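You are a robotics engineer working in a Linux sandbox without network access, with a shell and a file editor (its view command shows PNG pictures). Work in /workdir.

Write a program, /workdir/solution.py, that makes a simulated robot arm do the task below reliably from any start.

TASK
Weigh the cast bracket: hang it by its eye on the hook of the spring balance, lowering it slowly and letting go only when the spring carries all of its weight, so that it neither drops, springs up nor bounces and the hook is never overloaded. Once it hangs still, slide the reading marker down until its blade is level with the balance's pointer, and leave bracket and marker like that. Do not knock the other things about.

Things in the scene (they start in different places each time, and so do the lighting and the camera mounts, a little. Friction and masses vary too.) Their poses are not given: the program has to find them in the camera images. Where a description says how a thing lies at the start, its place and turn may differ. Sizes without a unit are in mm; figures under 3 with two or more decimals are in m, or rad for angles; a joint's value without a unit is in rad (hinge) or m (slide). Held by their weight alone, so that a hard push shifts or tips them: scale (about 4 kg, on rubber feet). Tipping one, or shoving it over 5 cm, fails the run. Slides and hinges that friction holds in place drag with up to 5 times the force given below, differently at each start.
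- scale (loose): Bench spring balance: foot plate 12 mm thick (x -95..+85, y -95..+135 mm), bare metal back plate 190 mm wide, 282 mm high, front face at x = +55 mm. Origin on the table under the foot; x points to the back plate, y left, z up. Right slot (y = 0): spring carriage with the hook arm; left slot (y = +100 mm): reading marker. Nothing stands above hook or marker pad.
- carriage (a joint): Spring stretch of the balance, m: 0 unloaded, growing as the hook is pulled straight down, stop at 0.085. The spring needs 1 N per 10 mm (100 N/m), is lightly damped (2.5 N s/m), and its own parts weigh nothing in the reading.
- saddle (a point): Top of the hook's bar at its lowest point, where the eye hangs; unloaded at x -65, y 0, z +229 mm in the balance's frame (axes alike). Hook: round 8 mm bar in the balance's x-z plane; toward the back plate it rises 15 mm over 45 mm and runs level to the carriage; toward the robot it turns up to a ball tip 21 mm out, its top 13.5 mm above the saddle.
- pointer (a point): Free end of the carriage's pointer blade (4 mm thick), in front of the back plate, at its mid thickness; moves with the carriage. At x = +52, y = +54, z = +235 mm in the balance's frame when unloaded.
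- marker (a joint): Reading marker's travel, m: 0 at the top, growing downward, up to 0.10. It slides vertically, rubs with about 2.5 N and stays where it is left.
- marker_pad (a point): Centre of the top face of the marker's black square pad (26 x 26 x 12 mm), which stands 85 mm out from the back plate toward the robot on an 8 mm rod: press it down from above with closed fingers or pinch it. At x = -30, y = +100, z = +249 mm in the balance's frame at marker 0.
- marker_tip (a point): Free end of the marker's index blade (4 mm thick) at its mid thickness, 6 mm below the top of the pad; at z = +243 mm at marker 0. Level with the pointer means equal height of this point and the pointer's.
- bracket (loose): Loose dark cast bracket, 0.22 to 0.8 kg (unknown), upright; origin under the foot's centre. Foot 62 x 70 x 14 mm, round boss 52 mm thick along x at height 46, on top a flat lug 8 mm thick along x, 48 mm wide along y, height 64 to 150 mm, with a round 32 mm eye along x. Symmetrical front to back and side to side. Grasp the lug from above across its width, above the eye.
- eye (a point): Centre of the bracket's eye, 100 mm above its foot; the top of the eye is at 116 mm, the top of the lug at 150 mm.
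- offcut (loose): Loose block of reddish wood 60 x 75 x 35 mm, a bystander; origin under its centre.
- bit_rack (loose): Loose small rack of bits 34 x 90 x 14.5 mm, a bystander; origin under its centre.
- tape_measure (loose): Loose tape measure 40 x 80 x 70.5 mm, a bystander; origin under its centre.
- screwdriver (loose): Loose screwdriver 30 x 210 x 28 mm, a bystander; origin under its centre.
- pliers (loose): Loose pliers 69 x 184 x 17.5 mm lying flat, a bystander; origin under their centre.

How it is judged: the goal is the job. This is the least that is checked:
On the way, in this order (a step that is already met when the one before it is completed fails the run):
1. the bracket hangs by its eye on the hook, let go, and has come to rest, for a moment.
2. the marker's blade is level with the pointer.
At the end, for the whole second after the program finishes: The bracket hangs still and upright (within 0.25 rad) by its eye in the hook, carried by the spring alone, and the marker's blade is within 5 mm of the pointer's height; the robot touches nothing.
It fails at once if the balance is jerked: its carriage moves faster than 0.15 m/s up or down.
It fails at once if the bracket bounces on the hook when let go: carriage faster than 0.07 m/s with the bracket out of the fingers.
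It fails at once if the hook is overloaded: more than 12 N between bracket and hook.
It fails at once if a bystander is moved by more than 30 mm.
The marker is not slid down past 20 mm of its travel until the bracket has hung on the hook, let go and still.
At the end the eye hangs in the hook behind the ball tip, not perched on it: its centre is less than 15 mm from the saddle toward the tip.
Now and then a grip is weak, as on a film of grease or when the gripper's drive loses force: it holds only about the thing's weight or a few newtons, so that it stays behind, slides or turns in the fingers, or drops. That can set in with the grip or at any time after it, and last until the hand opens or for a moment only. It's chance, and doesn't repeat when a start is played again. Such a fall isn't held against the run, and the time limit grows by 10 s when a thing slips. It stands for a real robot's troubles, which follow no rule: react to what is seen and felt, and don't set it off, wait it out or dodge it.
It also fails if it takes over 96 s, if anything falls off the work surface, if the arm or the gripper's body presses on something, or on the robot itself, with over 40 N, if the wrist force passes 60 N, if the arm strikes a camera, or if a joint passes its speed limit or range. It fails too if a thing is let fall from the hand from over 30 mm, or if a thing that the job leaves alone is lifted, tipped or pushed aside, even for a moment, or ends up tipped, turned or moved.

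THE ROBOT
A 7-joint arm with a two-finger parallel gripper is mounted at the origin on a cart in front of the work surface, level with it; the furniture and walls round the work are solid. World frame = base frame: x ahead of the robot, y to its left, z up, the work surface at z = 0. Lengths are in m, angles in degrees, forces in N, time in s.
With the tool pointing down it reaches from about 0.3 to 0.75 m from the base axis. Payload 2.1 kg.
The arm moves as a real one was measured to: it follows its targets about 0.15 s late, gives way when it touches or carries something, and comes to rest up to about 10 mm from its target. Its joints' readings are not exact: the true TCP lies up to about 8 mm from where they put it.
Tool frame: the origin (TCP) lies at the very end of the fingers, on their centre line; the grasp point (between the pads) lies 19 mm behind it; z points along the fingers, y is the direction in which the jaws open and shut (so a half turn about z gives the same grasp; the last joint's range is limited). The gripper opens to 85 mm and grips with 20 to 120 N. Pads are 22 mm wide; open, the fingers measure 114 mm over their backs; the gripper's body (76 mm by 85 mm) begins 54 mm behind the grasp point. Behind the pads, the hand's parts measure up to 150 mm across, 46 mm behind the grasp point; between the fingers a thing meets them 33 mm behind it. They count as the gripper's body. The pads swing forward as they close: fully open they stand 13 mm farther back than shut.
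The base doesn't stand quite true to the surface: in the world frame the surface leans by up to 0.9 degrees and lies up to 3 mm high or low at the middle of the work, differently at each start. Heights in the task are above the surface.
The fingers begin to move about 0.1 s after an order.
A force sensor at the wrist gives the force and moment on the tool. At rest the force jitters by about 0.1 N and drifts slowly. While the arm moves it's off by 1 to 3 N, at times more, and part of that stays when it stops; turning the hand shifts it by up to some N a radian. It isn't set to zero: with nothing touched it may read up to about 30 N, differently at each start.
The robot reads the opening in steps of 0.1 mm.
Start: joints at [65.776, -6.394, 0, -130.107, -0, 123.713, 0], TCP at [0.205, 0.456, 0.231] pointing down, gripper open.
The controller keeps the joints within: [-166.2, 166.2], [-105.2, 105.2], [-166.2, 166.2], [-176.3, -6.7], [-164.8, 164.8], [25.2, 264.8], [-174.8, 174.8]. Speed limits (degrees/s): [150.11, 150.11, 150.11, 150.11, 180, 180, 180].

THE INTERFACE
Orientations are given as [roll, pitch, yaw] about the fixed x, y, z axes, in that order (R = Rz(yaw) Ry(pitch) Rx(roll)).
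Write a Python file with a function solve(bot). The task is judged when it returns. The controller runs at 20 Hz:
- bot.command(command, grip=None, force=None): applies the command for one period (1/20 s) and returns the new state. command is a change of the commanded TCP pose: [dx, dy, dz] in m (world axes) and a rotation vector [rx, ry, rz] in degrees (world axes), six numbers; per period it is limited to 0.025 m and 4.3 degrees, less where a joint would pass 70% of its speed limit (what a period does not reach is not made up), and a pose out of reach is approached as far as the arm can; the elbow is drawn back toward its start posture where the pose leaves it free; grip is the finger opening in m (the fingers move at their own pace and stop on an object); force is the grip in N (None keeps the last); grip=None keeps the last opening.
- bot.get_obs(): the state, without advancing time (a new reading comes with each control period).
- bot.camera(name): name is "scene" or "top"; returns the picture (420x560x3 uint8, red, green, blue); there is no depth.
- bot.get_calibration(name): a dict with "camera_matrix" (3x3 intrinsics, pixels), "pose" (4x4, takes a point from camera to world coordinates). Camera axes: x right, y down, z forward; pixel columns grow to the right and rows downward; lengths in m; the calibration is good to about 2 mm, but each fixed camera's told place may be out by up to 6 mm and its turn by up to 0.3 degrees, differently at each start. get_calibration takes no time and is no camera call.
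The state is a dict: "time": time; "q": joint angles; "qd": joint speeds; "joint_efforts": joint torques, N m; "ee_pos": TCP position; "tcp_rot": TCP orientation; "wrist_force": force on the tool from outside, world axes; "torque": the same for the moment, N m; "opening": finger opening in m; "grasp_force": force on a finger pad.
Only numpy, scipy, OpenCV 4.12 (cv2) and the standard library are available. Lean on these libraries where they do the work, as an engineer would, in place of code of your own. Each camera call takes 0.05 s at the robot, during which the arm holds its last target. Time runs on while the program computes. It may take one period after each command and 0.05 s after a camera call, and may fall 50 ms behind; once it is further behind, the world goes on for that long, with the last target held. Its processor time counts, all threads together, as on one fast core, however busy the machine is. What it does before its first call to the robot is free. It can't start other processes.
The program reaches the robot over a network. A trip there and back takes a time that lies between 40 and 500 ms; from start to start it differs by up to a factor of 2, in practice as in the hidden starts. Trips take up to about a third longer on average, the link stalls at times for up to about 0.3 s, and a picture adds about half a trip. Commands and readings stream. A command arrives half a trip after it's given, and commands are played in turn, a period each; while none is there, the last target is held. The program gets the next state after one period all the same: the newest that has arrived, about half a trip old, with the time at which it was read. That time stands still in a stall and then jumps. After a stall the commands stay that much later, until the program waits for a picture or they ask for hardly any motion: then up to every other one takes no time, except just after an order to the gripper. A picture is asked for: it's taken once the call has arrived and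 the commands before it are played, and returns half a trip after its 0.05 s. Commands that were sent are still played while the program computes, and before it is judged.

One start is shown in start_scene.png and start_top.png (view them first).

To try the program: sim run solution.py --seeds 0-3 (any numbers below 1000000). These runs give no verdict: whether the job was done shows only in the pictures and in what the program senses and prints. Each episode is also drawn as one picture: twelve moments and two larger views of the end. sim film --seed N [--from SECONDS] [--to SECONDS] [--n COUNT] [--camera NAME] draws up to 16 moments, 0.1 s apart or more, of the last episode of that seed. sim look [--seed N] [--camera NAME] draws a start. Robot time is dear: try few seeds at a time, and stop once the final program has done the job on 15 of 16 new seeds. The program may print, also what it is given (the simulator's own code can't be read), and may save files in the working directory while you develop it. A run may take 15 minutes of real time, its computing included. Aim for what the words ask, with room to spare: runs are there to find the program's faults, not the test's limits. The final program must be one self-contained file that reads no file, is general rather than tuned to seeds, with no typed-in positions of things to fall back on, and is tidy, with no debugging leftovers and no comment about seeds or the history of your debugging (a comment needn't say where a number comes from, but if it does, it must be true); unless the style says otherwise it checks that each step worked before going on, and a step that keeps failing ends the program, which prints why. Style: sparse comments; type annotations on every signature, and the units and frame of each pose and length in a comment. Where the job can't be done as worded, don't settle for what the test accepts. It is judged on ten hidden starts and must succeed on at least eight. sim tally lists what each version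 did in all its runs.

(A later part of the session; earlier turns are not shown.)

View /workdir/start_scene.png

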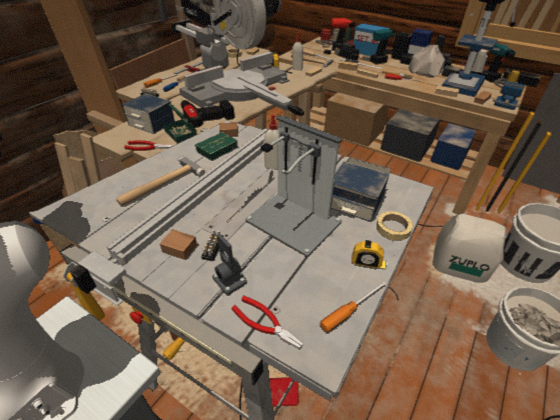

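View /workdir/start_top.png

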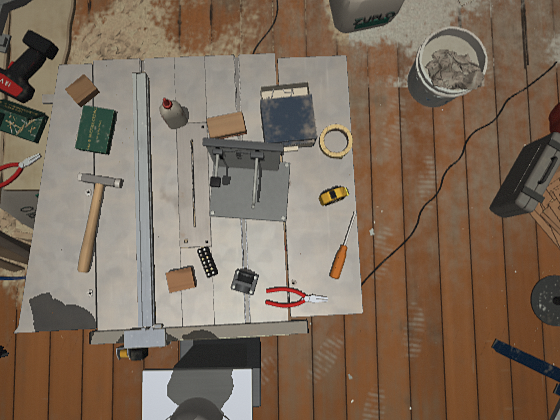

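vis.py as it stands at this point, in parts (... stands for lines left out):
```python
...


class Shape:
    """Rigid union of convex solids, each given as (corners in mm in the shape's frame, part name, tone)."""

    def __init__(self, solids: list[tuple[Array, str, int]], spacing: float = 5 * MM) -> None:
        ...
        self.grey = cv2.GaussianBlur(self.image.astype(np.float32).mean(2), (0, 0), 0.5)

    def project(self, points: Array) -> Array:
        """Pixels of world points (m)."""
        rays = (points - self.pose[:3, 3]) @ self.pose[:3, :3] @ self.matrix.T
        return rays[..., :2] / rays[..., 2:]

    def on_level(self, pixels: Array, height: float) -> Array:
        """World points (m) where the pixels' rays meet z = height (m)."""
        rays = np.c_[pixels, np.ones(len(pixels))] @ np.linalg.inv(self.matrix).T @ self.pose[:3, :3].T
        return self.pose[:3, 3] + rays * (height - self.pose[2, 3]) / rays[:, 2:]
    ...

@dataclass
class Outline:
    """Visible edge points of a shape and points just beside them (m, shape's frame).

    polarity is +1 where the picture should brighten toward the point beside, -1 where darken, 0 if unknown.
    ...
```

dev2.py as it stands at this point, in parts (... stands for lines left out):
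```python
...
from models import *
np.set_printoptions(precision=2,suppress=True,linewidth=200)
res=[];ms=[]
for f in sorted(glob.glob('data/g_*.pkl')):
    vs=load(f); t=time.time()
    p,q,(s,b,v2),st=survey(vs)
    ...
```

```bash
cd /workdir; cat > solution.py <<'E'
"""Weighs the cast bracket on the spring balance and sets the reading marker.

Lengths are in m, angles in rad and forces in N unless a comment says otherwise.
A pose is a 4x4 transform from a thing's own frame to the world frame (m).
"""
from __future__ import annotations

import copy
from collections import deque
from dataclasses import dataclass
from typing import Any, Callable, Sequence

import cv2
import numpy as np
from scipy import ndimage
from scipy.spatial import ConvexHull
from scipy.spatial.transform import Rotation

Array = np.ndarray
MM = 1e-3
PERIOD = 0.05  # s
DARK, GREY, BRIGHT = 0, 1, 2

# Points in the balance's frame (m), with the spring unloaded and the marker at its top.
BALL = np.array([-86, 0, 237]) * MM  # centre of the hook's ball tip
SEAT = np.array([-64, 0, 231]) * MM  # top of the eye when both faces of the lug rest in the hook's bend
PAD = np.array([-30, 100, 249]) * MM
BLADE_GAP = 8 * MM  # height of the marker's blade above the pointer
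STANDOFF_X = -130 * MM  # where the bracket waits in front of the hook
LANE_X = -170 * MM  # up to here the hand clears the balance at any turn

# Heights in the bracket's frame (m).
EYE_CENTRE, EYE_TOP, GRASP_HEIGHT, LUG_TOP = 100 * MM, 116 * MM, 122 * MM, 150 * MM
LUG_WIDTH = 48 * MM
CARRY_HEIGHT = 85 * MM  # foot above the table, clear of the tallest bystander

SPRING = 100.0  # N/m
GRIP_FORCE, TIGHT_FORCE = 60.0, 120.0
WIDE = 85 * MM
ATTEMPTS = 4


class Failed(Exception):
    """A step did not work."""


# ---------------------------------------------------------------- geometry

def pose(xyz: Sequence[float] = (0, 0, 0), rotvec: Sequence[float] = (0, 0, 0)) -> Array:
    """Transform from a shift (m) and a rotation vector (rad)."""
    out = np.eye(4)
    out[:3, :3] = cv2.Rodrigues(np.array(rotvec, float))[0]
    out[:3, 3] = xyz
    return out


def upright(x: float, y: float, yaw: float) -> Array:
    return pose((x, y, 0), (0, 0, yaw))


def raised(height: float) -> Array:
    return pose((0, 0, height))


def yaw_of(transform: Array) -> float:
    return float(np.arctan2(transform[1, 0], transform[0, 0]))


def difference(goal: Array, start: Array) -> Array:
    """Shift (m) and rotation vector (rad), in world axes, that take one pose to another."""
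    return np.r_[goal[:3, 3] - start[:3, 3], Rotation.from_matrix(goal[:3, :3] @ start[:3, :3].T).as_rotvec()]


def displaced(start: Array, change: Array) -> Array:
    """A pose shifted (m) and turned about its own origin (rad), in world axes."""
    return pose(start[:3, 3] + change[:3], change[3:]) @ pose(-start[:3, 3]) @ start


def apply(transform: Array, points: Array) -> Array:
    return points @ transform[:3, :3].T + transform[:3, 3]


def unit(vectors: Array) -> Array:
    return vectors / np.linalg.norm(vectors, axis=-1, keepdims=True)


DOWN = pose(rotvec=(np.pi, 0, 0))  # turns an upright frame into a tool frame with the jaws along its y


# ---------------------------------------------------------------- models (corner lists in mm)

def box(x0: float, x1: float, y0: float, y1: float, z0: float, z1: float) -> Array:
    return np.array([(x, y, z) for x in (x0, x1) for y in (y0, y1) for z in (z0, z1)], float)


def rod(start: Sequence[float], end: Sequence[float], radius: float, sides: int = 12) -> Array:
    """A round bar whose axis lies in an x-z plane."""
    across = unit(np.cross(np.subtract(end, start), (0, 1, 0)))
    angle = np.linspace(0, 2 * np.pi, sides, endpoint=False)
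    ring = radius * (np.outer(np.cos(angle), (0, 1, 0)) + np.outer(np.sin(angle), across))
    return np.vstack([ring + start, ring + end])


def slab(polygon: Sequence[complex], half_width: float, radius: float = 0.0) -> Array:
    """A polygon of points y + iz, grown by a radius and extruded to both sides along x."""
    grown = np.add.outer(polygon, radius * np.exp(1j * np.pi * np.arange(1, 16, 2) / 8)).ravel()
    return np.array([(x, p.real, p.imag) for x in (-half_width, half_width) for p in grown])


class Shape:
    """Rigid union of convex solids, each given as (corners in mm in the shape's frame, part name, tone)."""

    def __init__(self, solids: list[tuple[Array, str, int]], spacing: float) -> None:
        self.part = np.array([hash(part) for _, part, _ in solids])
        self.tone = np.array([tone for _, _, tone in solids])
        planes, samples = [], []
        for corners, _, _ in solids:
            hull = ConvexHull(corners * MM)
            planes.append(np.unique(hull.equations.round(6), axis=0))
            for face, neighbours in enumerate(hull.neighbors):
                for k, other in enumerate(neighbours):
                    normals = hull.equations[[face, other], :3]
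                    if other > face and normals[0] @ normals[1] < 0.999:
                        a, b = hull.points[np.delete(hull.simplices[face], k)]
                        count = max(1, round(np.linalg.norm(b - a) / spacing))
                        samples += [[a + (b - a) * (i + 0.5) / count, unit(b - a), *normals] for i in range(count)]
        self.planes = np.vstack(planes)
        self.first = np.cumsum([0] + [len(p) for p in planes[:-1]])
        self.points, self.tangents, self.normal_a, self.normal_b = np.array(samples).transpose(1, 0, 2)

    def cast(self, origin: Array, rays: Array) -> tuple[Array, Array]:
        """Where each ray (m, shape's frame) first hits, in ray lengths (inf: nowhere), and which solid."""
        slope = (self.planes[:, :3] @ rays.T).astype(np.float32) + 1e-12
        at = -(self.planes[:, :3] @ origin + self.planes[:, 3]).astype(np.float32)[:, None] / slope
        enter = np.maximum.reduceat(np.where(slope < 0, at, 0), self.first)
        leave = np.minimum.reduceat(np.where(slope > 0, at, np.inf), self.first)
        depth = np.where(enter < leave, enter, np.inf)
        return depth.min(0), depth.argmin(0)


Placed = tuple[Shape, Array]  # a shape and its pose


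def bracket_shape() -> Shape:
    side = [24 + 64j, 24 + 76j, 24 + 90j, 24 + 100j, 24 + 110j, 24 + 124j, 24 + 150j]
    rim = side + [150j] + [-p.conjugate() for p in side[::-1]] + [64j]
    hole = 100j + 16.15 * np.exp(1j * np.pi * np.arange(-3, 13) / 8)
    lug = [slab([rim[i - 1], rim[i], hole[i - 1], hole[i]], 4) for i in range(16)]
    base = [box(-31, 31, -35, 35, 0, 14), box(-20, 20, -20, 20, 14, 40), rod((-26, 0, 46), (26, 0, 46), 23.5, 16)]
    return Shape([(corners, "bracket", DARK) for corners in base + lug], 4 * MM)


def hand_shape(opening: float) -> Shape:
    """The gripper at an opening (m), in the tool frame; each finger is a parallelogram linkage."""
    gap = opening / MM / 2
    turn = np.exp(1j * (np.arccos((gap - 5.7) / 57.5) - np.arctan2(44, 37)))
    root, drive = 13.2 - 100.7j, 30.6 - 106.7j
    knuckle, elbow = root + (37 + 44j) * turn, drive + (32 - 3.8j) * turn
    heel, tip = knuckle + 18 - 6.5j, gap + (knuckle.imag + 43.5) * 1j
    finger = [slab([elbow, heel], 12.5, 6), slab([drive, elbow], 10, 6), slab([root, knuckle], 17, 5.5),
              slab([knuckle, heel], 12.5, 6),
              slab([tip, tip + 7, tip + 13.5 - 18j, tip + 13.5 - 44j, tip + 7 - 44j, tip - 37.5j], 11)]
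    body = [rod((0, 0, -180), (0, 0, -116), 37.5, 16), slab([-31 - 110j, 31 - 110j, -22 - 88j, 22 - 88j], 30)]
    dark = body + finger + [corners * (1, -1, 1) for corners in finger]
    return Shape([(corners, "hand", DARK) for corners in dark] + [(rod((0, 0, -260), (0, 0, -180), 43, 24), "", GREY)],
                 6 * MM)


BRACKET = bracket_shape()
BRACKET_BULK = [box(-31, 31, -35, 35, 0, 14), rod((-26, 0, 46), (26, 0, 46), 23.5), box(-4, 4, -24, 24, 14, 150)]
FRAME = Shape([(box(-95, 85, -95, 135, 0, 12), "foot", GREY),
               (box(55, 65, -60, 130, 12, 280), "plate", GREY),
               (box(52, 70, -64, 134, 276, 282), "cap", GREY),
               (box(54.5, 55, -4.5, 4.5, 120, 263.5), "slot", DARK),
               (box(54.5, 55, 95.5, 104.5, 120, 263.5), "slot", DARK)], 7 * MM)
CARRIAGE = Shape([(box(38, 55, -16, 16, 222, 248), "carriage", DARK),
                  (box(50, 54, 16, 54, 233, 237), "carriage", DARK),
                  (rod((41, 0, 240), (-20, 0, 240), 4), "hook", BRIGHT),
                  (rod((-20, 0, 240), (-65, 0, 225), 4), "hook", BRIGHT),
                  (rod((-65, 0, 225), (-88, 0, 238), 4), "hook", BRIGHT)], 4 * MM)
MARKER = Shape([(box(41, 55, 88, 112, 233, 253), "marker", DARK),
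                (box(50, 54, 58, 88, 241, 245), "marker", DARK),
                (rod((45, 100, 243), (-17, 100, 243), 4), "rod", BRIGHT),
                (box(-43, -17, 87, 113, 237, 249), "pad", DARK)], 4 * MM)


# ---------------------------------------------------------------- fitting models to pictures

class View:
    """A grey picture with its intrinsics (pixels) and its camera-to-world pose (m)."""

    def __init__(self, image: Array, matrix: Array, camera: Array) -> None:
        self.grey = cv2.GaussianBlur(image.astype(np.float32).mean(2), (0, 0), 0.5)
        self.matrix, self.pose = matrix, camera

    def remounted(self, change: Array) -> View:
        """The same picture with the camera shifted (m) and turned (rad) in world axes."""
        other = copy.copy(self)
        other.pose = displaced(self.pose, change)
        return other

    def project(self, points: Array) -> Array:
        """Pixels of world points (m)."""
        rays = (points - self.pose[:3, 3]) @ self.pose[:3, :3] @ self.matrix.T
        return rays[..., :2] / rays[..., 2:]

    def on_level(self, pixels: Array, height: float) -> Array:
        """World points (m) where the pixels' rays meet z = height (m)."""
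        rays = np.c_[pixels, np.ones(len(pixels))] @ np.linalg.inv(self.matrix).T @ self.pose[:3, :3].T
        return self.pose[:3, 3] + rays * (height - self.pose[2, 3]) / rays[:, 2:]

    def across(self, point: Array) -> Array:
        """Two world directions square to the line of sight to a world point (m)."""
        return np.linalg.svd([point - self.pose[:3, 3]])[2][1:]

    def sample(self, pixels: Array) -> Array:
        return cv2.remap(self.grey, pixels.astype(np.float32), None, cv2.INTER_CUBIC, borderMode=cv2.BORDER_REPLICATE)


@dataclass
class Outline:
    """Visible edge points of a shape and points just beside them (m, shape's frame)."""
    points: Array
    beside: Array
    polarity: Array  # +1: brighter toward the point beside, -1: darker, 0: unknown


def outline(view: View, shape: Shape, where: Array, others: Sequence[Placed] = ()) -> Outline:
    """The edges of a shape at a pose that neither it nor the other shapes hide."""
    lens = apply(np.linalg.inv(where), view.pose[:3, 3])
    rays = shape.points - lens
    front_a, front_b = (rays * shape.normal_a).sum(1) < 0, (rays * shape.normal_b).sum(1) < 0
    crease = front_a & front_b & ((shape.normal_a * shape.normal_b).sum(1) < 0.5)
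    use = (front_a != front_b) | crease
    points, rays, crease = shape.points[use], rays[use], crease[use]
    side = 0.7 * MM * unit(np.cross(shape.tangents[use], rays))
    probes = np.vstack([rays, rays + side, rays - side])
    depth, part, tone = np.full(len(probes), np.inf), np.full(len(probes), hash("")), np.full(len(probes), GREY)
    for other, other_pose in [(shape, where), *others]:
        into = np.linalg.inv(other_pose) @ where
        hit, solid = other.cast(apply(into, lens), probes @ into[:3, :3].T)
        near = hit < depth
        depth[near], part[near], tone[near] = hit[near], other.part[solid[near]], other.tone[solid[near]]
    depth, part, tone = depth.reshape(3, -1), part.reshape(3, -1), tone.reshape(3, -1)
    keep = (depth[0] > 0.999) & ((part[1] != part[2]) | crease) & ((tone[1] != DARK) | (tone[2] != DARK))
    if keep.sum() < 3:
        raise Failed("a thing is hidden from the camera")
    return Outline(points[keep], (points + side)[keep], np.sign(tone[1] - tone[2])[keep])


def edge_normals(view: View, edges: Outline, where: Array) -> tuple[Array, Array]:
    """Pixels of the edge points at a pose, and their unit normals in the picture."""
    pixels = view.project(apply(where, edges.points))
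    return pixels, unit(view.project(apply(where, edges.beside)) - pixels)


def edge_steps(view: View, edges: Outline, pixels: Array, normals: Array) -> tuple[Array, Array]:
    """Brightness step across the edges at trial pixels (trials x points x 2), plain and relative to the brightness."""
    along = 0.7 * normals[:, ::-1] * (1, -1)
    ahead, behind = ((view.sample(pixels + k * normals + along) + view.sample(pixels + k * normals - along)) / 2
                     for k in (0.6, -0.6))
    step = np.where(edges.polarity == 0, np.abs(ahead - behind), (ahead - behind) * edges.polarity)
    return step, step / (np.abs(ahead + behind) / 2 + 20)


def support(view: View, shape: Shape, poses: Sequence[Array], others: Sequence[Placed] = ()) -> Array:
    """How well the picture shows the shape's edges at each of some similar poses."""
    middle = poses[len(poses) // 2]
    edges = outline(view, shape, middle, others)
    pixels = view.project(np.array([apply(where, edges.points) for where in poses]))
    return np.tanh(5 * edge_steps(view, edges, pixels, edge_normals(view, edges, middle)[1])[1]).mean(1)


class Match:
    """Pairs each edge point with the best edge of the picture within a reach (pixels)."""

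    def __init__(self, view: View, edges: Outline, where: Array, reach: float) -> None:
        pixels, self.normals = edge_normals(view, edges, where)
        offsets = np.arange(-reach - 0.5, reach + 0.75, 0.5)
        step, relative = edge_steps(view, edges, pixels + offsets[:, None, None] * self.normals, self.normals)
        left, mid, right = step[:-2], step[1:-1], step[2:]
        peaks = np.where((mid >= left) & (mid > right) & (mid > 3), relative[1:-1], 0)
        best = np.argmax(np.sqrt(peaks) * np.exp(-0.5 * (offsets[1:-1, None] / reach) ** 2), axis=0)
        left, mid, right, peak = (a[best, np.arange(len(best))] for a in (left, mid, right, peaks))
        fraction = np.where(peak > 0, (right - left) / np.maximum(4 * mid - 2 * left - 2 * right, 1e-6), 0)
        self.points, self.weights = edges.points, np.minimum(peak / 0.12, 1)
        self.pixels = pixels + self.normals * (offsets[best + 1] + 0.5 * fraction)[:, None]

    def misfit(self, view: View, where: Array) -> Array:
        return ((view.project(apply(where, self.points)) - self.pixels) * self.normals).sum(1)


def fit(layout: Callable[[Array], list[tuple[View, list[Placed]]]], start: Sequence[float], spread: Sequence[float],
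        hiding: Sequence[Placed] = (), reaches: Sequence[float] = (3, 2, 1.5)) -> tuple[Array, Array]:
    """Fits parameters so that the shapes which layout(parameters) places in each view meet its edges.

    spread is each parameter's expected distance from its start; the hiding shapes only cover edges.
    Returns the parameters and, per view and shape, the share of edge points that found an edge.
    """
    def items(x: Array) -> list[tuple[View, Shape, Array, list[Placed]]]:
        return [(view, *placed[i], [*placed[:i], *placed[i + 1:], *hiding])
                for view, placed in layout(start + x * spread) for i in range(len(placed))]

    def misfits(x: Array) -> list[Array]:
        return [match.misfit(view, where) for match, (view, _, where, _) in zip(matches, items(x))]

    x = np.zeros(len(start))
    for reach in reaches:
        matches = [Match(view, outline(view, shape, where, others), where, reach)
                   for view, shape, where, others in items(x)]
        error = np.concatenate(misfits(x))
        slopes = np.array([(np.concatenate(misfits(x + 0.01 * axis)) - error) / 0.01 for axis in np.eye(len(x))]).T
        strength, change = np.concatenate([match.weights for match in matches]), np.zeros(len(x))
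        for _ in range(4):
            weights = strength / np.hypot(1, (error + slopes @ change) / (0.25 * reach))
            change = np.linalg.lstsq(np.vstack([slopes * weights[:, None], np.eye(len(x))]),
                                     -np.r_[error * weights, x], rcond=None)[0]
        x = x + change
    found = [np.mean((np.abs(error) < 0.9) & (match.weights > 0.3)) for match, error in zip(matches, misfits(x))]
    return start + x * spread, np.array(found)


def sight(view: View, shape: Shape, expected: Array, hiding: Sequence[Placed], turn: float) -> tuple[Array, float]:
    """Pose of a shape within about 15 mm and `turn` (rad) of the expected one, and the share of its edges found.

    One picture tells little about distance, so the shape is only moved across the line of sight.
    """
    across = view.across(expected[:3, 3])

    def place(p: Array) -> Array:
        return displaced(expected, np.r_[p[:2] @ across, p[2:]])

    shifts = np.mgrid[-7:8, -7:8].reshape(2, -1).T * 2 * MM
    shift = shifts[support(view, shape, [pose(s @ across) @ expected for s in shifts], hiding).argmax()]
    p, found = fit(lambda p: [(view, [(shape, place(p))])], np.r_[shift, 0, 0, 0], [5 * MM] * 2 + [turn] * 3, hiding)
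    return place(p), found[0]


# ---------------------------------------------------------------- finding the things

def search_balance(top: View) -> list[Array]:
    """Likely poses of the balance: the edge directions of its foot, hook and cap, matched on maps of their levels."""
    cell, half = 4 * MM, 42
    grid = np.mgrid[0.15:1.07:cell, -0.7:0.62:cell].transpose(1, 2, 0)  # world x, y (m)
    below_camera = upright(*top.pose[:2, 3], 0)
    parts = [(shape, below_camera) for shape in (FRAME, CARRIAGE, MARKER)]
    edges = [outline(top, shape, below_camera, parts) for shape, _ in parts]
    points, beside = np.vstack([e.points for e in edges]), np.vstack([e.beside for e in edges])
    levels = []
    for height in (12 * MM, 242 * MM, 281 * MM):
        flat = np.log(top.sample(top.project(np.dstack([grid, np.full(grid.shape[:2], height)]))).clip(0) + 10)
        slope = cv2.Sobel(flat, cv2.CV_32F, 0, 1) + 1j * cv2.Sobel(flat, cv2.CV_32F, 1, 0)
        direction = ndimage.gaussian_filter(slope ** 2 / (np.abs(slope) ** 2 + 0.1), 0.8)
        near = np.abs(points[:, 2] - height) < 11 * MM
        levels.append((np.dstack([direction.real, direction.imag]).astype(np.float32),
                       points[near, :2] @ (1, 1j), np.angle((beside - points)[near, :2] @ (1, 1j))))
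    found = []
    for yaw in np.radians(np.arange(-60, 61, 3)):
        score = 0
        for direction, spots, angles in levels:
            turned = spots * np.exp(1j * yaw) / cell + half * (1 + 1j)
            template = np.zeros((2 * half + 1, 2 * half + 1, 2), np.float32)
            np.add.at(template, (turned.real.round().astype(int), turned.imag.round().astype(int)),
                      np.c_[np.cos(2 * (angles + yaw)), np.sin(2 * (angles + yaw))])
            score = score + cv2.matchTemplate(direction, template, cv2.TM_CCORR) / len(spots)
        _, peak, _, (col, row) = cv2.minMaxLoc(score)
        found.append((peak, *grid[row + half, col + half], yaw))
    return [upright(*guess[1:]) for guess in sorted(found, reverse=True)[:4]]


def darkness(view: View, where: Array) -> float:
    """How much darker than its surroundings the bracket's silhouette at a pose is."""
    hulls = [view.project(apply(where, corners * MM)) for corners in BRACKET_BULK]
    low, high = np.vstack(hulls).min(0).astype(int) - 4, np.vstack(hulls).max(0).astype(int) + 5
    if low.min() < 0 or (high > view.grey.shape[::-1]).any():
        return 0.0
    patch = view.grey[low[1]:high[1], low[0]:high[0]]
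    mask = np.zeros(patch.shape, np.uint8)
    for hull in hulls:
        cv2.fillConvexPoly(mask, cv2.convexHull(((hull - low) * 16).astype(np.int32)), 1, shift=4)
    inside, around = patch[mask > 0], patch[cv2.dilate(mask, np.ones((5, 5), np.uint8)) > mask]
    return float(1 - (inside.mean() + 0.5 * inside.std()) / around.mean())


def search_bracket(views: Sequence[View], balance: Array) -> Array:
    """x, y (m) and yaw of the standing bracket in the balance's frame; views are (scene, top)."""
    grey = views[1].grey
    contrast = np.log(cv2.blur(grey, (39, 39)) + 5) - np.log(cv2.blur(grey, (19, 19)) + 5)
    rows, cols = np.nonzero(contrast == ndimage.maximum_filter(contrast, 19))
    spots = views[1].on_level(np.c_[cols, rows][np.argsort(-contrast[rows, cols])], 30 * MM)
    spots = spots[(np.hypot(spots[:, 0], spots[:, 1]) < 0.8) & (spots[:, 0] > 0.25) & (np.abs(spots[:, 1]) < 0.55)]
    guesses = [np.array([x, y, yaw]) for x, y, _ in apply(np.linalg.inv(balance), spots[:10])
               for yaw in np.radians(np.arange(-90, 90, 15))]
    guesses.sort(key=lambda guess: -sum(darkness(view, balance @ upright(*guess)) for view in views))
    steps = np.mgrid[-6:7, -6:7, -2:3].reshape(3, -1).T * (2.5 * MM, 2.5 * MM, 0.06)
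    trials, scores = [], []
    for guess in guesses[:8]:
        poses = [balance @ upright(*trial) for trial in guess + steps]
        trials.extend(guess + steps)
        scores.extend(sum(support(view, BRACKET, poses) for view in views))
    return trials[np.argmax(scores)]


@dataclass
class Survey:
    """What both cameras show with the arm out of the way."""
    camera: Array  # corrected pose of the scene camera
    balance: Array  # pose
    bracket: Array  # pose, standing on the table
    marker: float  # travel (m)


def survey(views: Sequence[View]) -> Survey:
    """Fits balance, bracket, the table's lean and both camera mounts together; views are (scene, top)."""
    # Parameters: balance in the world (6), camera mounts (2 x 6), marker travel, bracket in the balance's frame (3).
    def layout(p: Array) -> list[tuple[View, list[Placed]]]:
        balance = pose(p[:3], (p[3], p[4], 0)) @ upright(0, 0, p[5])
        placed = [(FRAME, balance), (CARRIAGE, balance), (MARKER, balance @ raised(-p[18]))]
        if len(p) > 19:
            placed.append((BRACKET, balance @ upright(*p[19:])))
        return [(views[0].remounted(p[6:12]), placed), (views[1].remounted(p[12:18]), placed)]

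    mount = [3 * MM] * 3 + [0.002] * 3
    spread = np.array([0.02, 0.02, 2.5 * MM, 0.008, 0.008, 0.1, *mount, *mount, 0.01, 0.02, 0.02, 0.2])
    for guess in search_balance(views[1]):
        start = np.r_[guess[:3, 3], 0, 0, yaw_of(guess), np.zeros(12), 5 * MM]
        p, found = fit(layout, start, spread[:19], reaches=(6, 5, 4, 3, 2))
        if found[[0, 3]].min() > 0.6:
            break
    else:
        raise Failed("the balance was not found")
    (scene, placed), (top, _) = layout(p)
    p, found = fit(layout, np.r_[p, search_bracket((scene, top), placed[0][1])], spread, reaches=(2, 1.5, 1.5))
    if found[[3, 7]].mean() < 0.6:
        raise Failed("no bracket standing on the table was found")
    scene, placed = layout(p)[0]
    return Survey(scene.pose, placed[0][1], placed[3][1], p[18])


# ---------------------------------------------------------------- the arm

class Arm:
    """Moves the tool along smooth paths and trims away the arm's friction and sag."""

    TRIM_GAIN = 0.11  # per period
    TRIM_LIMIT = np.array([0.03] * 3 + [0.06] * 3)  # m and rad, world axes
    LAG = slice(5, 12)  # age, in periods, of the targets that a reading may answer

    def __init__(self, bot: Any) -> None:
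        self.bot = bot
        self.state = bot.get_obs()
        self.error = np.zeros(3)  # seen minus reported TCP position (m, world axes)
        self.target = self.sent = self.pose
        self.trim = np.zeros(6)
        self.past = deque([(self.target, self.trim)] * self.LAG.stop, self.LAG.stop)
        self.forces = deque([self.state["wrist_force"]], 20)
        self.grip, self.grip_force = WIDE, GRIP_FORCE
        self.watch: Callable[[], None] | None = None

    @property
    def pose(self) -> Array:
        """Pose of the tool, corrected by what the camera has shown."""
        rotation = Rotation.from_euler("xyz", self.state["tcp_rot"], degrees=True)
        return pose(self.state["ee_pos"] + self.error, rotation.as_rotvec())

    def force(self, samples: int = 3) -> Array:
        """Mean of the latest wrist forces (world axes)."""
        return np.mean(list(self.forces)[-samples:], axis=0)

    def correct(self, shift: Array) -> None:
        """Takes note that the tool was seen this far (m, world axes) from where it was thought to be."""
        self.error = self.error + shift
        self.target, self.sent = pose(shift) @ self.target, pose(shift) @ self.sent
        self.past = deque(((pose(shift) @ target, trim) for target, trim in self.past), self.LAG.stop)

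    def step(self) -> None:
        """Sends the current target and grip for one period."""
        now, due = self.pose, list(self.past)[self.LAG]
        target, _ = min(due, key=lambda past: np.linalg.norm(past[0][:3, 3] - now[:3, 3]))
        speed = np.linalg.norm(due[0][0][:3, 3] - due[-1][0][:3, 3]) / (len(due) * PERIOD)
        under_way = 0.5 * (self.trim - due[len(due) // 2][1])
        change = self.TRIM_GAIN / (1 + (speed / 0.08) ** 2) * (difference(target, now) - under_way)
        self.trim = np.clip(self.trim + change, -self.TRIM_LIMIT, self.TRIM_LIMIT)
        self.past.appendleft((self.target, self.trim))
        command = displaced(self.target, self.trim)
        delta, self.sent = difference(command, self.sent), command
        self.state = self.bot.command([*delta[:3], *np.degrees(delta[3:])], grip=self.grip, force=self.grip_force)
        self.forces.append(self.state["wrist_force"])
        if self.watch:
            self.watch()

    def wait(self, seconds: float) -> None:
        for _ in range(round(seconds / PERIOD)):
            self.step()

    def move(self, goal: Array, speed: float, stop: Callable[[], bool] | None = None) -> bool:
        """Goes straight to a tool pose at a mean speed (m/s); False if stop() ended the move early."""
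        start, change = self.target, difference(goal, self.target)
        distance = np.linalg.norm(change[:3])
        duration = max(distance / speed, np.sqrt(distance / 0.12), np.linalg.norm(change[3:]) / 0.6, 0.2)
        ramp = np.linspace(0, duration, round(duration / PERIOD) + 2)[1:-1]
        rate = np.minimum(np.minimum(ramp, duration - ramp), max(0.3, 3 * speed))
        for fraction in np.cumsum(rate) / rate.sum():
            self.target = displaced(start, fraction * change)
            self.step()
            if stop and stop():
                self.halt()
                return False
        return True

    def halt(self) -> None:
        """Takes back the part of a move that has not been carried out yet."""
        self.target = pose(self.pose[:3, 3] - self.target[:3, 3]) @ self.target

    def settle(self, tolerance: float, timeout: float = 2.5) -> None:
        """Waits until the tool stays within a tolerance (m) of its target."""
        calm = 0
        for _ in range(round(timeout / PERIOD)):
            self.step()
            off = np.linalg.norm(self.target[:3, 3] - self.pose[:3, 3])
            calm = calm + 1 if off < tolerance else 0
            if calm == 4:
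                return
        if off > tolerance + 6 * MM:
            raise Failed("the arm does not reach its target")

    def jaws(self, opening: float, speed: float) -> None:
        """Changes the ordered opening (m) at a speed (m/s)."""
        for self.grip in np.linspace(self.grip, opening, int(abs(opening - self.grip) / speed / PERIOD) + 2)[1:]:
            self.step()

    def look(self, name: str, camera: Array | None = None) -> View:
        """A picture from the named camera, with a corrected camera pose if one is given."""
        calibration = self.bot.get_calibration(name)
        image = self.bot.camera(name)
        self.state = self.bot.get_obs()
        return View(image, np.array(calibration["camera_matrix"]),
                    np.array(calibration["pose"]) if camera is None else camera)


# ---------------------------------------------------------------- the job

@dataclass
class Hanging:
    """The bracket on the hook."""
    stretch: float  # of the spring (m)
    bracket: Array  # pose


class Job:
    def __init__(self, bot: Any) -> None:
        self.arm = Arm(bot)
        self.home = self.arm.pose
        self.seen: Survey
        self.grasp = np.eye(4)  # the bracket's pose in the tool frame (m)
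        self.tare = np.zeros(3)  # wrist force with the hand empty
        self.weight = 0.0

    def run(self) -> None:
        for attempt in range(ATTEMPTS):
            self.seen = survey([self.arm.look("scene"), self.arm.look("top")])
            try:
                self.pick_up()
                self.carry()
                self.thread()
                self.lower()
                self.let_go()
                hanging = self.wait_until_still()
                break
            except Failed as failure:
                print(f"attempt {attempt + 1}: {failure}")
                self.withdraw()
        else:
            raise Failed(f"the bracket was not hung in {ATTEMPTS} attempts")
        self.set_marker(hanging)

    # -- helpers

    def at(self, x: float, y: float, z: float) -> Array:
        """Pose with the balance's axes at a point (m) of the balance's frame."""
        return self.seen.balance @ pose((x, y, z))

    def local(self, where: Array) -> Array:
        """A pose's position in the balance's frame (m)."""
        return apply(np.linalg.inv(self.seen.balance), where[:3, 3])

    def in_lane(self, where: Array, x: float = LANE_X) -> Array:
        """A pose drawn back from the balance to at most x (m, balance's frame)."""
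        return pose(self.seen.balance[:3, 0] * min(x - self.local(where)[0], 0)) @ where

    def holding(self, bracket: Array) -> Array:
        """The tool pose that puts the held bracket at a pose."""
        return bracket @ np.linalg.inv(self.grasp)

    def eye_at(self, x: float, z: float) -> Array:
        """The tool pose that puts the eye's centre in the hook's plane at x, z (m, balance's frame)."""
        return self.holding(self.at(x, 0, z - EYE_CENTRE))

    def look(self) -> tuple[View, Placed]:
        """A scene picture and the hand as it is thought to stand in it."""
        view = self.arm.look("scene", self.seen.camera)
        return view, (hand_shape(self.arm.state["opening"]), self.arm.pose)

    def hand_shift(self, view: View, hand: Placed, hiding: Sequence[Placed]) -> Array:
        """How far (m, world axes) the picture shows the hand from where it is thought to be."""
        where, found = sight(view, *hand, hiding, 0.003)
        if found < 0.35:
            raise Failed("the hand was not recognised in the picture")
        return where[:3, 3] - hand[1][:3, 3]

    def has_bracket(self) -> bool:
        return self.arm.state["grasp_force"] > 1 and self.arm.state["opening"] > LUG_WIDTH - 3 * MM

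    def check_grip(self) -> None:
        if not self.has_bracket():
            raise Failed("the bracket slipped out of the fingers")
        if self.arm.state["grasp_force"] < 0.6 * GRIP_FORCE:
            raise Failed("the grip went weak")

    # -- hanging the bracket

    def pick_up(self) -> None:
        arm, bracket = self.arm, self.seen.bracket
        grasp = bracket @ raised(GRASP_HEIGHT) @ DOWN
        above = bracket @ raised(LUG_TOP + 20 * MM) @ DOWN
        arm.move(self.in_lane(raised(15 * MM) @ above), 0.25)
        arm.move(above, 0.1)
        arm.settle(3 * MM)
        arm.correct(self.hand_shift(*self.look(), [(BRACKET, bracket)]))
        free = arm.force(4)
        if not arm.move(grasp, 0.04, lambda: arm.force()[2] > free[2] + 4):
            raise Failed("the fingers met something on the way down to the lug")
        arm.jaws(LUG_WIDTH + 18 * MM, 0.1)
        arm.settle(1.2 * MM)
        arm.wait(0.3)
        self.tare = arm.force(10)
        arm.jaws(LUG_WIDTH - 5 * MM, 0.03)
        arm.wait(0.6)
        if not self.has_bracket() or arm.state["opening"] > LUG_WIDTH + 3 * MM:
            raise Failed("the fingers did not close on the lug")
        arm.watch = self.check_grip

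        # Closing centres the lug between the pads, but leaves the foot on the table.
        view, hand = self.look()

        def place(p: Array) -> Array:
            return bracket @ raised(GRASP_HEIGHT) @ pose(p[:3], p[3:]) @ raised(-GRASP_HEIGHT)

        p, found = fit(lambda p: [(view, [(BRACKET, place(p))])], np.zeros(6),
                       (2 * MM, 4 * MM, 0.3 * MM, 0.02, 0.01, 0.03), [hand], (4, 3, 2, 1.5))
        self.grasp = np.linalg.inv(hand[1]) @ (place(p) if found[0] > 0.4 else bracket)

        # The sensor is read after a downward move each time, as part of its error depends on the direction.
        arm.move(self.holding(bracket @ raised(24 * MM)), 0.04)
        arm.move(self.holding(bracket @ raised(14 * MM)), 0.02)
        arm.wait(1.1)
        self.weight = self.tare[2] - arm.force(10)[2]
        if not 1.6 < self.weight < 8.6:
            raise Failed(f"the hand carries {self.weight:.1f} N, which is not the bracket's weight")

    def carry(self) -> None:
        """Brings the eye in line with the hook's tip and checks that the bracket has not shifted in the fingers."""
        arm = self.arm
        arm.move(self.in_lane(self.holding(self.seen.bracket @ raised(CARRY_HEIGHT)), STANDOFF_X), 0.1)
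        arm.move(self.eye_at(STANDOFF_X, BALL[2]), 0.12)
        arm.settle(2 * MM)
        view, hand = self.look()
        expected = hand[1] @ self.grasp
        bracket, found = sight(view, BRACKET, expected, [hand], 0.03)
        moved = apply(bracket, np.array([0, 0, EYE_CENTRE])) - apply(expected, np.array([0, 0, EYE_CENTRE]))
        slip = np.linalg.norm(moved - self.hand_shift(view, hand, [(BRACKET, bracket)]))
        if found < 0.45 or slip > 6 * MM or np.linalg.norm(difference(bracket, expected)[3:]) > 0.1:
            raise Failed("the bracket has shifted in the fingers")
        arm.correct(moved)
        self.grasp = np.linalg.inv(pose(moved) @ hand[1]) @ bracket
        arm.move(self.eye_at(STANDOFF_X, BALL[2]), 0.02)
        arm.settle(1.5 * MM)

    def thread(self) -> None:
        """Passes the eye over the ball tip and brings it above the seat without touching the hook."""
        arm = self.arm
        free = arm.force(4)

        def touched() -> bool:
            return np.linalg.norm((arm.force() - free)[:2]) > 2.5

        if not arm.move(self.eye_at(BALL[0] - 14 * MM, BALL[2]), 0.035, touched):
            raise Failed("the bracket met something in front of the hook")
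        # From here on the hook is the nearest safe place for a bracket that slips.
        arm.watch = None
        if not (arm.move(self.eye_at(BALL[0] + 8 * MM, BALL[2] - 2 * MM), 0.02, touched)
                and arm.move(self.eye_at(SEAT[0], SEAT[2] - 7 * MM), 0.02, touched)):
            raise Failed("the hook did not pass through the eye")
        arm.settle(1.2 * MM)

    def lower(self) -> None:
        """Lowers the bracket until the wrist carries none of its weight."""
        arm, up = self.arm, self.seen.balance[:3, 2]
        arm.wait(0.3)
        empty = self.tare[2]
        if abs(arm.force(10)[2] + self.weight - empty) < 0.8:
            empty = (empty + 2 * (arm.force(10)[2] + self.weight)) / 3
        sideways = arm.force(10)[:2]
        floor = self.local(self.eye_at(SEAT[0], SEAT[2] - (EYE_TOP - EYE_CENTRE)))[2] - self.weight / SPRING - 15 * MM
        levels: deque[float] = deque(maxlen=10)  # tool heights (m, balance's frame) at which the spring would carry it all
        speed, calm = 0.0, 0
        for _ in range(round(14 / PERIOD)):
            height = self.local(arm.pose)[2]
            levels.append(height - (empty - arm.force(1)[2]) / SPRING)
            remaining = self.local(arm.target)[2] - np.mean(levels)
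            speed = np.clip(2.5 * remaining, -0.004, min(speed + 0.002, 0.02))
            arm.target = pose(-up * speed * PERIOD) @ arm.target
            arm.step()
            calm = calm + 1 if abs(height - np.mean(levels)) < 1.2 * MM else 0
            if calm == 10:
                return
            if height < floor:
                raise Failed("the spring does not take up the weight")
            if np.linalg.norm(arm.force()[:2] - sideways) > 6:
                raise Failed("the bracket is jammed on the hook")
        raise Failed("the load on the wrist does not settle")

    def let_go(self) -> None:
        """Eases the grip off, so that the bracket finds its rest between the pads, and lifts the hand away."""
        arm = self.arm
        arm.watch, arm.grip = None, min(arm.state["opening"], LUG_WIDTH)
        arm.jaws(LUG_WIDTH + 1.5 * MM, 0.002)
        arm.jaws(LUG_WIDTH + 7 * MM, 0.006)
        arm.jaws(LUG_WIDTH + 26 * MM, 0.05)
        arm.wait(0.3)
        arm.move(raised(45 * MM) @ arm.target, 0.07)

    def see_hanging(self, view: View, hand: Placed) -> Hanging:
        def place(p: Array) -> list[Placed]:
            carriage = self.seen.balance @ raised(-p[0])
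            return [(CARRIAGE, carriage), (BRACKET, carriage @ pose(SEAT + p[1:4], p[4:]) @ raised(-EYE_TOP))]

        stretches = np.arange(10, 86) * MM
        carriages, brackets = zip(*([where for _, where in place(np.r_[s, np.zeros(6)])] for s in stretches))
        score = support(view, CARRIAGE, carriages, [(BRACKET, brackets[len(brackets) // 2])]) + support(view, BRACKET, brackets)
        p, found = fit(lambda p: [(view, place(p))], np.r_[stretches[score.argmax()], np.zeros(6)],
                       (5 * MM, 3 * MM, 0.5 * MM, 0.5 * MM, 0.05, 0.05, 0.1), [hand, (FRAME, self.seen.balance)], (4, 3, 2, 1.5))
        if found.min() < 0.35 or p[1] < -12 * MM:
            raise Failed("the bracket is not seen hanging in the hook")
        return Hanging(p[0], place(p)[1][1])

    def wait_until_still(self) -> Hanging:
        """Parks the closed fingers above the marker and watches the bracket until it has come to rest."""
        arm = self.arm
        park = PAD[2] + 25 * MM
        here = self.local(arm.target)
        arm.move(self.at(here[0], here[1], max(here[2], park)) @ DOWN, 0.1)
        arm.grip = 0.0
        arm.move(self.at(PAD[0], PAD[1], max(here[2], park)) @ DOWN, 0.1)
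        arm.settle(3 * MM)
        foot = box(-31, 31, -35, 35, 0, 0) * MM
        seen: list[Array] = []
        deadline = arm.state["time"] + 20
        while True:
            hanging = self.see_hanging(*self.look())
            seen.append(apply(hanging.bracket, foot))
            pixels = self.arm_view.project(np.array(seen[-4:])) if False else np.array(seen[-4:])
            if len(seen) >= 4 and np.ptp(pixels.mean(1), axis=0).max() < 1.0 * MM:
                return hanging
            if arm.state["time"] > deadline:
                raise Failed("the bracket does not come to rest")

    def withdraw(self) -> None:
        """After a failed step: stands the bracket back on its place if it is still held, and clears the view."""
        arm = self.arm
        arm.watch = None
        arm.halt()
        if self.has_bracket():
            arm.grip_force = TIGHT_FORCE
            self.set_down()
        arm.grip, arm.grip_force = WIDE, GRIP_FORCE
        arm.wait(0.5)
        arm.move(raised(max(0.2 - arm.target[2, 3], 30 * MM)) @ arm.target, 0.1)
        arm.move(self.in_lane(arm.target), 0.15)
        arm.move(self.home, 0.3)
        arm.settle(0.02)

    def set_down(self) -> None:
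        arm, place = self.arm, self.seen.bracket

        def lost() -> bool:
            return not self.has_bracket()

        here = self.local(arm.target @ self.grasp)
        route = []
        if here[0] > STANDOFF_X + 5 * MM and abs(here[1]) < 20 * MM:
            route += [(self.eye_at(here[0], BALL[2] - 4 * MM), 0.03), (self.eye_at(STANDOFF_X, BALL[2]), 0.03)]
        if np.linalg.norm(here[:2] - self.local(place)[:2]) > 15 * MM:
            route.append((self.holding(place @ raised(CARRY_HEIGHT)), 0.12))
        if here[2] > 35 * MM:
            route.append((self.holding(place @ raised(35 * MM)), 0.08))
        if all(arm.move(goal, speed, lost) for goal, speed in route):
            arm.move(self.holding(place @ raised(-3 * MM)), 0.025, lambda: lost() or arm.force()[2] > self.tare[2] + 0.7)
            arm.wait(0.4)
        arm.jaws(LUG_WIDTH + 10 * MM, 0.02)

    # -- the marker

    def see_marker(self, view: View, hiding: Sequence[Placed], guess: float) -> float:
        """The marker's travel (m), looked for within 15 mm of a guess."""
        hiding = [*hiding, (FRAME, self.seen.balance)]
        travels = guess + np.arange(-15, 16) * MM
        start = travels[support(view, MARKER, [self.at(0, 0, -travel) for travel in travels], hiding).argmax()]
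        p, found = fit(lambda p: [(view, [(MARKER, self.at(0, 0, -p[0]))])], [start], [3 * MM], hiding, (2, 1.5))
        if found[0] < 0.3:
            raise Failed("the marker was not recognised in the picture")
        return p[0]

    def set_marker(self, hanging: Hanging) -> None:
        """Presses the marker down in shrinking stages, measuring after each, as it cannot be pressed back up."""
        arm = self.arm
        goal, bracket = hanging.stretch + BLADE_GAP, (BRACKET, hanging.bracket)

        def pressing(travel: float) -> Array:
            return self.at(PAD[0], PAD[1], PAD[2] - travel) @ DOWN

        view, hand = self.look()
        arm.correct(self.hand_shift(view, hand, [bracket]))
        travel = self.see_marker(view, [bracket, hand], self.seen.marker)
        arm.move(pressing(travel - 10 * MM), 0.04)
        arm.settle(2 * MM)
        free = arm.force(4)
        aim, slack = goal - 8 * MM, 0.0  # slack: marker travel minus the travel that the fingers' height stands for
        for _ in range(5):
            if not arm.move(pressing(aim - slack), 0.025, lambda: np.linalg.norm(arm.force() - free) > 22):
                arm.move(raised(20 * MM) @ arm.target, 0.05)
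                raise Failed("the marker is blocked")
            arm.settle(0.8 * MM)
            view, hand = self.look()
            reached = PAD[2] - self.local(hand[1])[2]
            travel = self.see_marker(view, [bracket, hand], reached + slack)
            if travel > goal - 1.2 * MM:
                break
            aim, slack = goal - 0.3 * MM, travel - reached
        arm.move(raised(35 * MM) @ arm.target, 0.06)
        arm.settle(4 * MM)
        view, hand = self.look()
        hanging = self.see_hanging(view, hand)
        miss = self.see_marker(view, [bracket, hand], travel) - hanging.stretch - BLADE_GAP
        if abs(miss) > 4 * MM:
            raise Failed(f"the marker's blade is {miss / MM:+.1f} mm below the pointer")
        print(f"done: the bracket weighs {SPRING * hanging.stretch:.2f} N; blade {miss / MM:+.1f} mm below the pointer")


def solve(bot: Any) -> None:
    cv2.setNumThreads(1)
    try:
        Job(bot).run()
    except Failed as failure:
        print(f"stopped: {failure}")
E
cat > dev7.py <<'E'
import pickle,glob,time,sys
from solution import *
import solution
np.set_printoptions(precision=2,suppress=True,linewidth=200)
_f=solution.fit
def f2(*a,**k):
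    r=_f(*a,**k); print('   ',r[1]); return r
solution.fit=f2
def draw(view,items,crop,k=6,dots=True):
    x0,y0,x1,y1=crop
    g=cv2.resize(view.grey[max(y0,0):y1,x0:x1],None,fx=k,fy=k,interpolation=cv2.INTER_CUBIC); y0=max(y0,0)
    im=cv2.cvtColor((255*(g.clip(0,255)/255)**.7).astype(np.uint8),cv2.COLOR_GRAY2BGR)
    for i,(s,T) in enumerate(items):
        o=outline(view,s,T,items[:i]+items[i+1:])
        for p,pol in zip(view.project(apply(T,o.points)),o.polarity):
            cv2.circle(im,(int((p[0]-x0+.5)*k*16-8),int((p[1]-y0+.5)*k*16-8)),16,(0,0,255) if pol else (0,255,0),-1,cv2.LINE_AA,4)
    return im
if __name__=='__main__':
  for f in sorted(glob.glob('data/g_*.pkl')):
    d=pickle.load(open(f,'rb')); vs=[View(d[n][0],d[n+'_cal']['camera_matrix'],d[n+'_cal']['pose']) for n in('scene','top')]
    t=time.time(); s=survey(vs); print(round(time.time()-t,2),s.balance[:3,3]*1e3,s.bracket[:3,3]*1e3,np.degrees(yaw_of(s.bracket)),s.marker*1e3)
  ims=[]
  for f in sorted(glob.glob('data/e_*')):
    d=pickle.load(open(f,'rb'))
    for n,im,st,tag in d['pics']:
        if n!='scene': continue
        v=View(im,*d['v'][0][1:]); T=pose(st['ee_pos'],Rotation.from_euler('xyz',st['tcp_rot'],degrees=True).as_rotvec()); H=hand_shape(st['opening'])
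        t=time.time(); W,q=sight(v,H,T,[],.003); print(tag,difference(W,T)*1e3,time.time()-t)
        x,y=v.project(st['ee_pos']).astype(int); ims.append(draw(v,[(H,W)],(x-40,y-75,x+40,y+15)))
  cv2.imwrite('v0.png',np.vstack([np.hstack(ims[:4]),np.hstack(ims[12:16])]))
E
OMP_NUM_THREADS=1 python3 dev7.py
```

View /workdir/v0.png

```text
    [0.84 0.89 0.81 0.91 0.82 0.88]
    [0.86 0.86 0.84 0.86 0.91 0.85 0.88 0.99]
0.95 [678.05 -60.01  -1.2 ] [ 449.37 -158.9     2.07] 23.297537751807518 6.812991177897326
    [0.8  0.64 0.71 0.9  0.65 0.76]
    [0.83 0.57 0.73 0.8  0.94 0.61 0.74 0.74]
0.95 [ 686.18 -130.13    4.17] [ 515.39 -306.52    3.78] 12.79637703827816 -0.7011196809927753
    [0.78 0.7  0.73 0.9  0.87 0.77]
    [0.82 0.69 0.74 0.87 0.92 0.81 0.72 0.96]
0.94 [ 643.15 -170.49   -2.96] [418.89  49.79  -5.61] -8.259814028448943 1.7834891109320328
    [0.77 0.83 0.56 0.93 0.41 0.61]
    [0.88 0.77 0.57 0.93 0.94 0.42 0.59 0.95]
0.98 [ 691.92 -136.95   -0.7 ] [529.88 -51.6    0.07] -41.17434789498508 9.032098863343473
    [0.88 0.83 0.59 0.94 0.58 0.53]
    [0.89 0.8  0.59 0.8  0.96 0.51 0.58 1.  ]
0.93 [ 651.15 -113.54    0.28] [ 487.95 -204.78   -1.34] -10.697907517274192 5.158987651633498
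    [0.79 0.62 0.66 0.88 0.48 0.63]
    [0.8  0.57 0.66 0.81 0.9  0.47 0.64 0.82]
0.94 [ 656.81 -214.25    0.01] [ 440.35 -135.13    0.76] -22.58265566460282 5.056852792224385
    [0.85 0.88 0.67 0.95 0.57 0.77]
    [0.88 0.88 0.68 0.88 0.97 0.53 0.74 0.99]
0.95 [ 614.1 -203.3    0.1] [499.85  16.87  -0.35] -1.8140592394157167 0.3510898115985337
    [0.88 0.91 0.82 0.93 0.82 0.91]
    [0.88 0.91 0.84 0.84 0.94 0.85 0.91 0.96]
0.93 [ 648.94 -249.31    0.12] [514.49 -55.66   0.95] -6.944925791181574 6.973626211745479
    [0.78 0.58 0.62 0.89 0.56 0.63]
    [0.83 0.53 0.64 0.91 0.94 0.57 0.65 1.  ]
0.93 [660.81 -50.63   2.81] [ 510.43 -211.78   -0.69] 37.53223802334188 2.810988669102803
    [0.79 0.83 0.84 0.93 0.76 0.87]
    [0.87 0.8  0.82 0.85 0.94 0.73 0.87 1.  ]
0.95 [664.47 -98.45   3.61] [485.99 -84.25   5.84] -6.283030287369311 8.467025595789163
    [0.83 0.77 0.73 0.93 0.56 0.71]
    [0.9  0.69 0.74 0.84 0.95 0.6  0.73 0.96]
0.93 [ 658.49 -183.94    1.81] [ 465.89 -297.02    2.88] -0.35153394505436125 6.5127698109485275
    [0.79 0.78 0.7  0.94 0.71 0.77]
    [0.81 0.72 0.76 0.87 0.95 0.63 0.74 0.99]
0.9 [ 692.28 -165.27    1.19] [ 461.38 -240.82    4.4 ] -17.03699569436478 6.636967368765497
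    [0.69]
hover [-2.51 -1.05 -2.96  1.88  0.89  0.05] 0.018100500106811523
    [0.74]
down [-3.02 -0.18 -2.73  1.38  0.77 -0.07] 0.01723933219909668
    [0.64]
close [-2.7  -0.73 -2.72  1.31  0.89  0.12] 0.017368316650390625
    [0.69]
lift [-2.73 -0.64 -2.77  1.28  0.92  0.27] 0.016829252243041992
    [0.55]
stand [-0.38 -2.28 -2.96  0.41 -0.   -0.09] 0.01628255844116211
    [0.61]
full2 [-1.27 -2.29 -3.6   0.56  0.1  -0.06] 0.016259193420410156
    [0.72]
open [-2.84 -1.04 -3.34  2.05  0.98 -0.27] 0.0172119140625
    [0.73]
open [-2.53 -1.41 -3.23  1.6   0.83 -0.03] 0.01612234115600586
    [0.71]
hover [-3.61  2.   -1.3   1.03  0.73 -0.29] 0.017070770263671875
    [0.68]
down [-3.6   2.5  -0.86  0.86  0.58 -0.22] 0.016927480697631836
    [0.69]
close [-3.39  2.41 -0.79  0.67  0.26  0.03] 0.017432451248168945
    [0.71]
lift [-3.31  2.5  -0.7   0.9   0.41  0.08] 0.017027616500854492
    [0.54]
stand [-3.45  1.56 -2.28  1.21  0.51 -0.17] 0.01649641990661621
    [0.6]
full2 [-3.49  1.71 -1.88  1.3   0.38 -0.04] 0.016592025756835938
    [0.72]
open [-3.51  2.19 -1.17  1.07  0.96 -0.3 ] 0.017188549041748047
    [0.73]
open [-3.18  1.56 -1.38  0.5   0.41  0.  ] 0.016138315200805664
```

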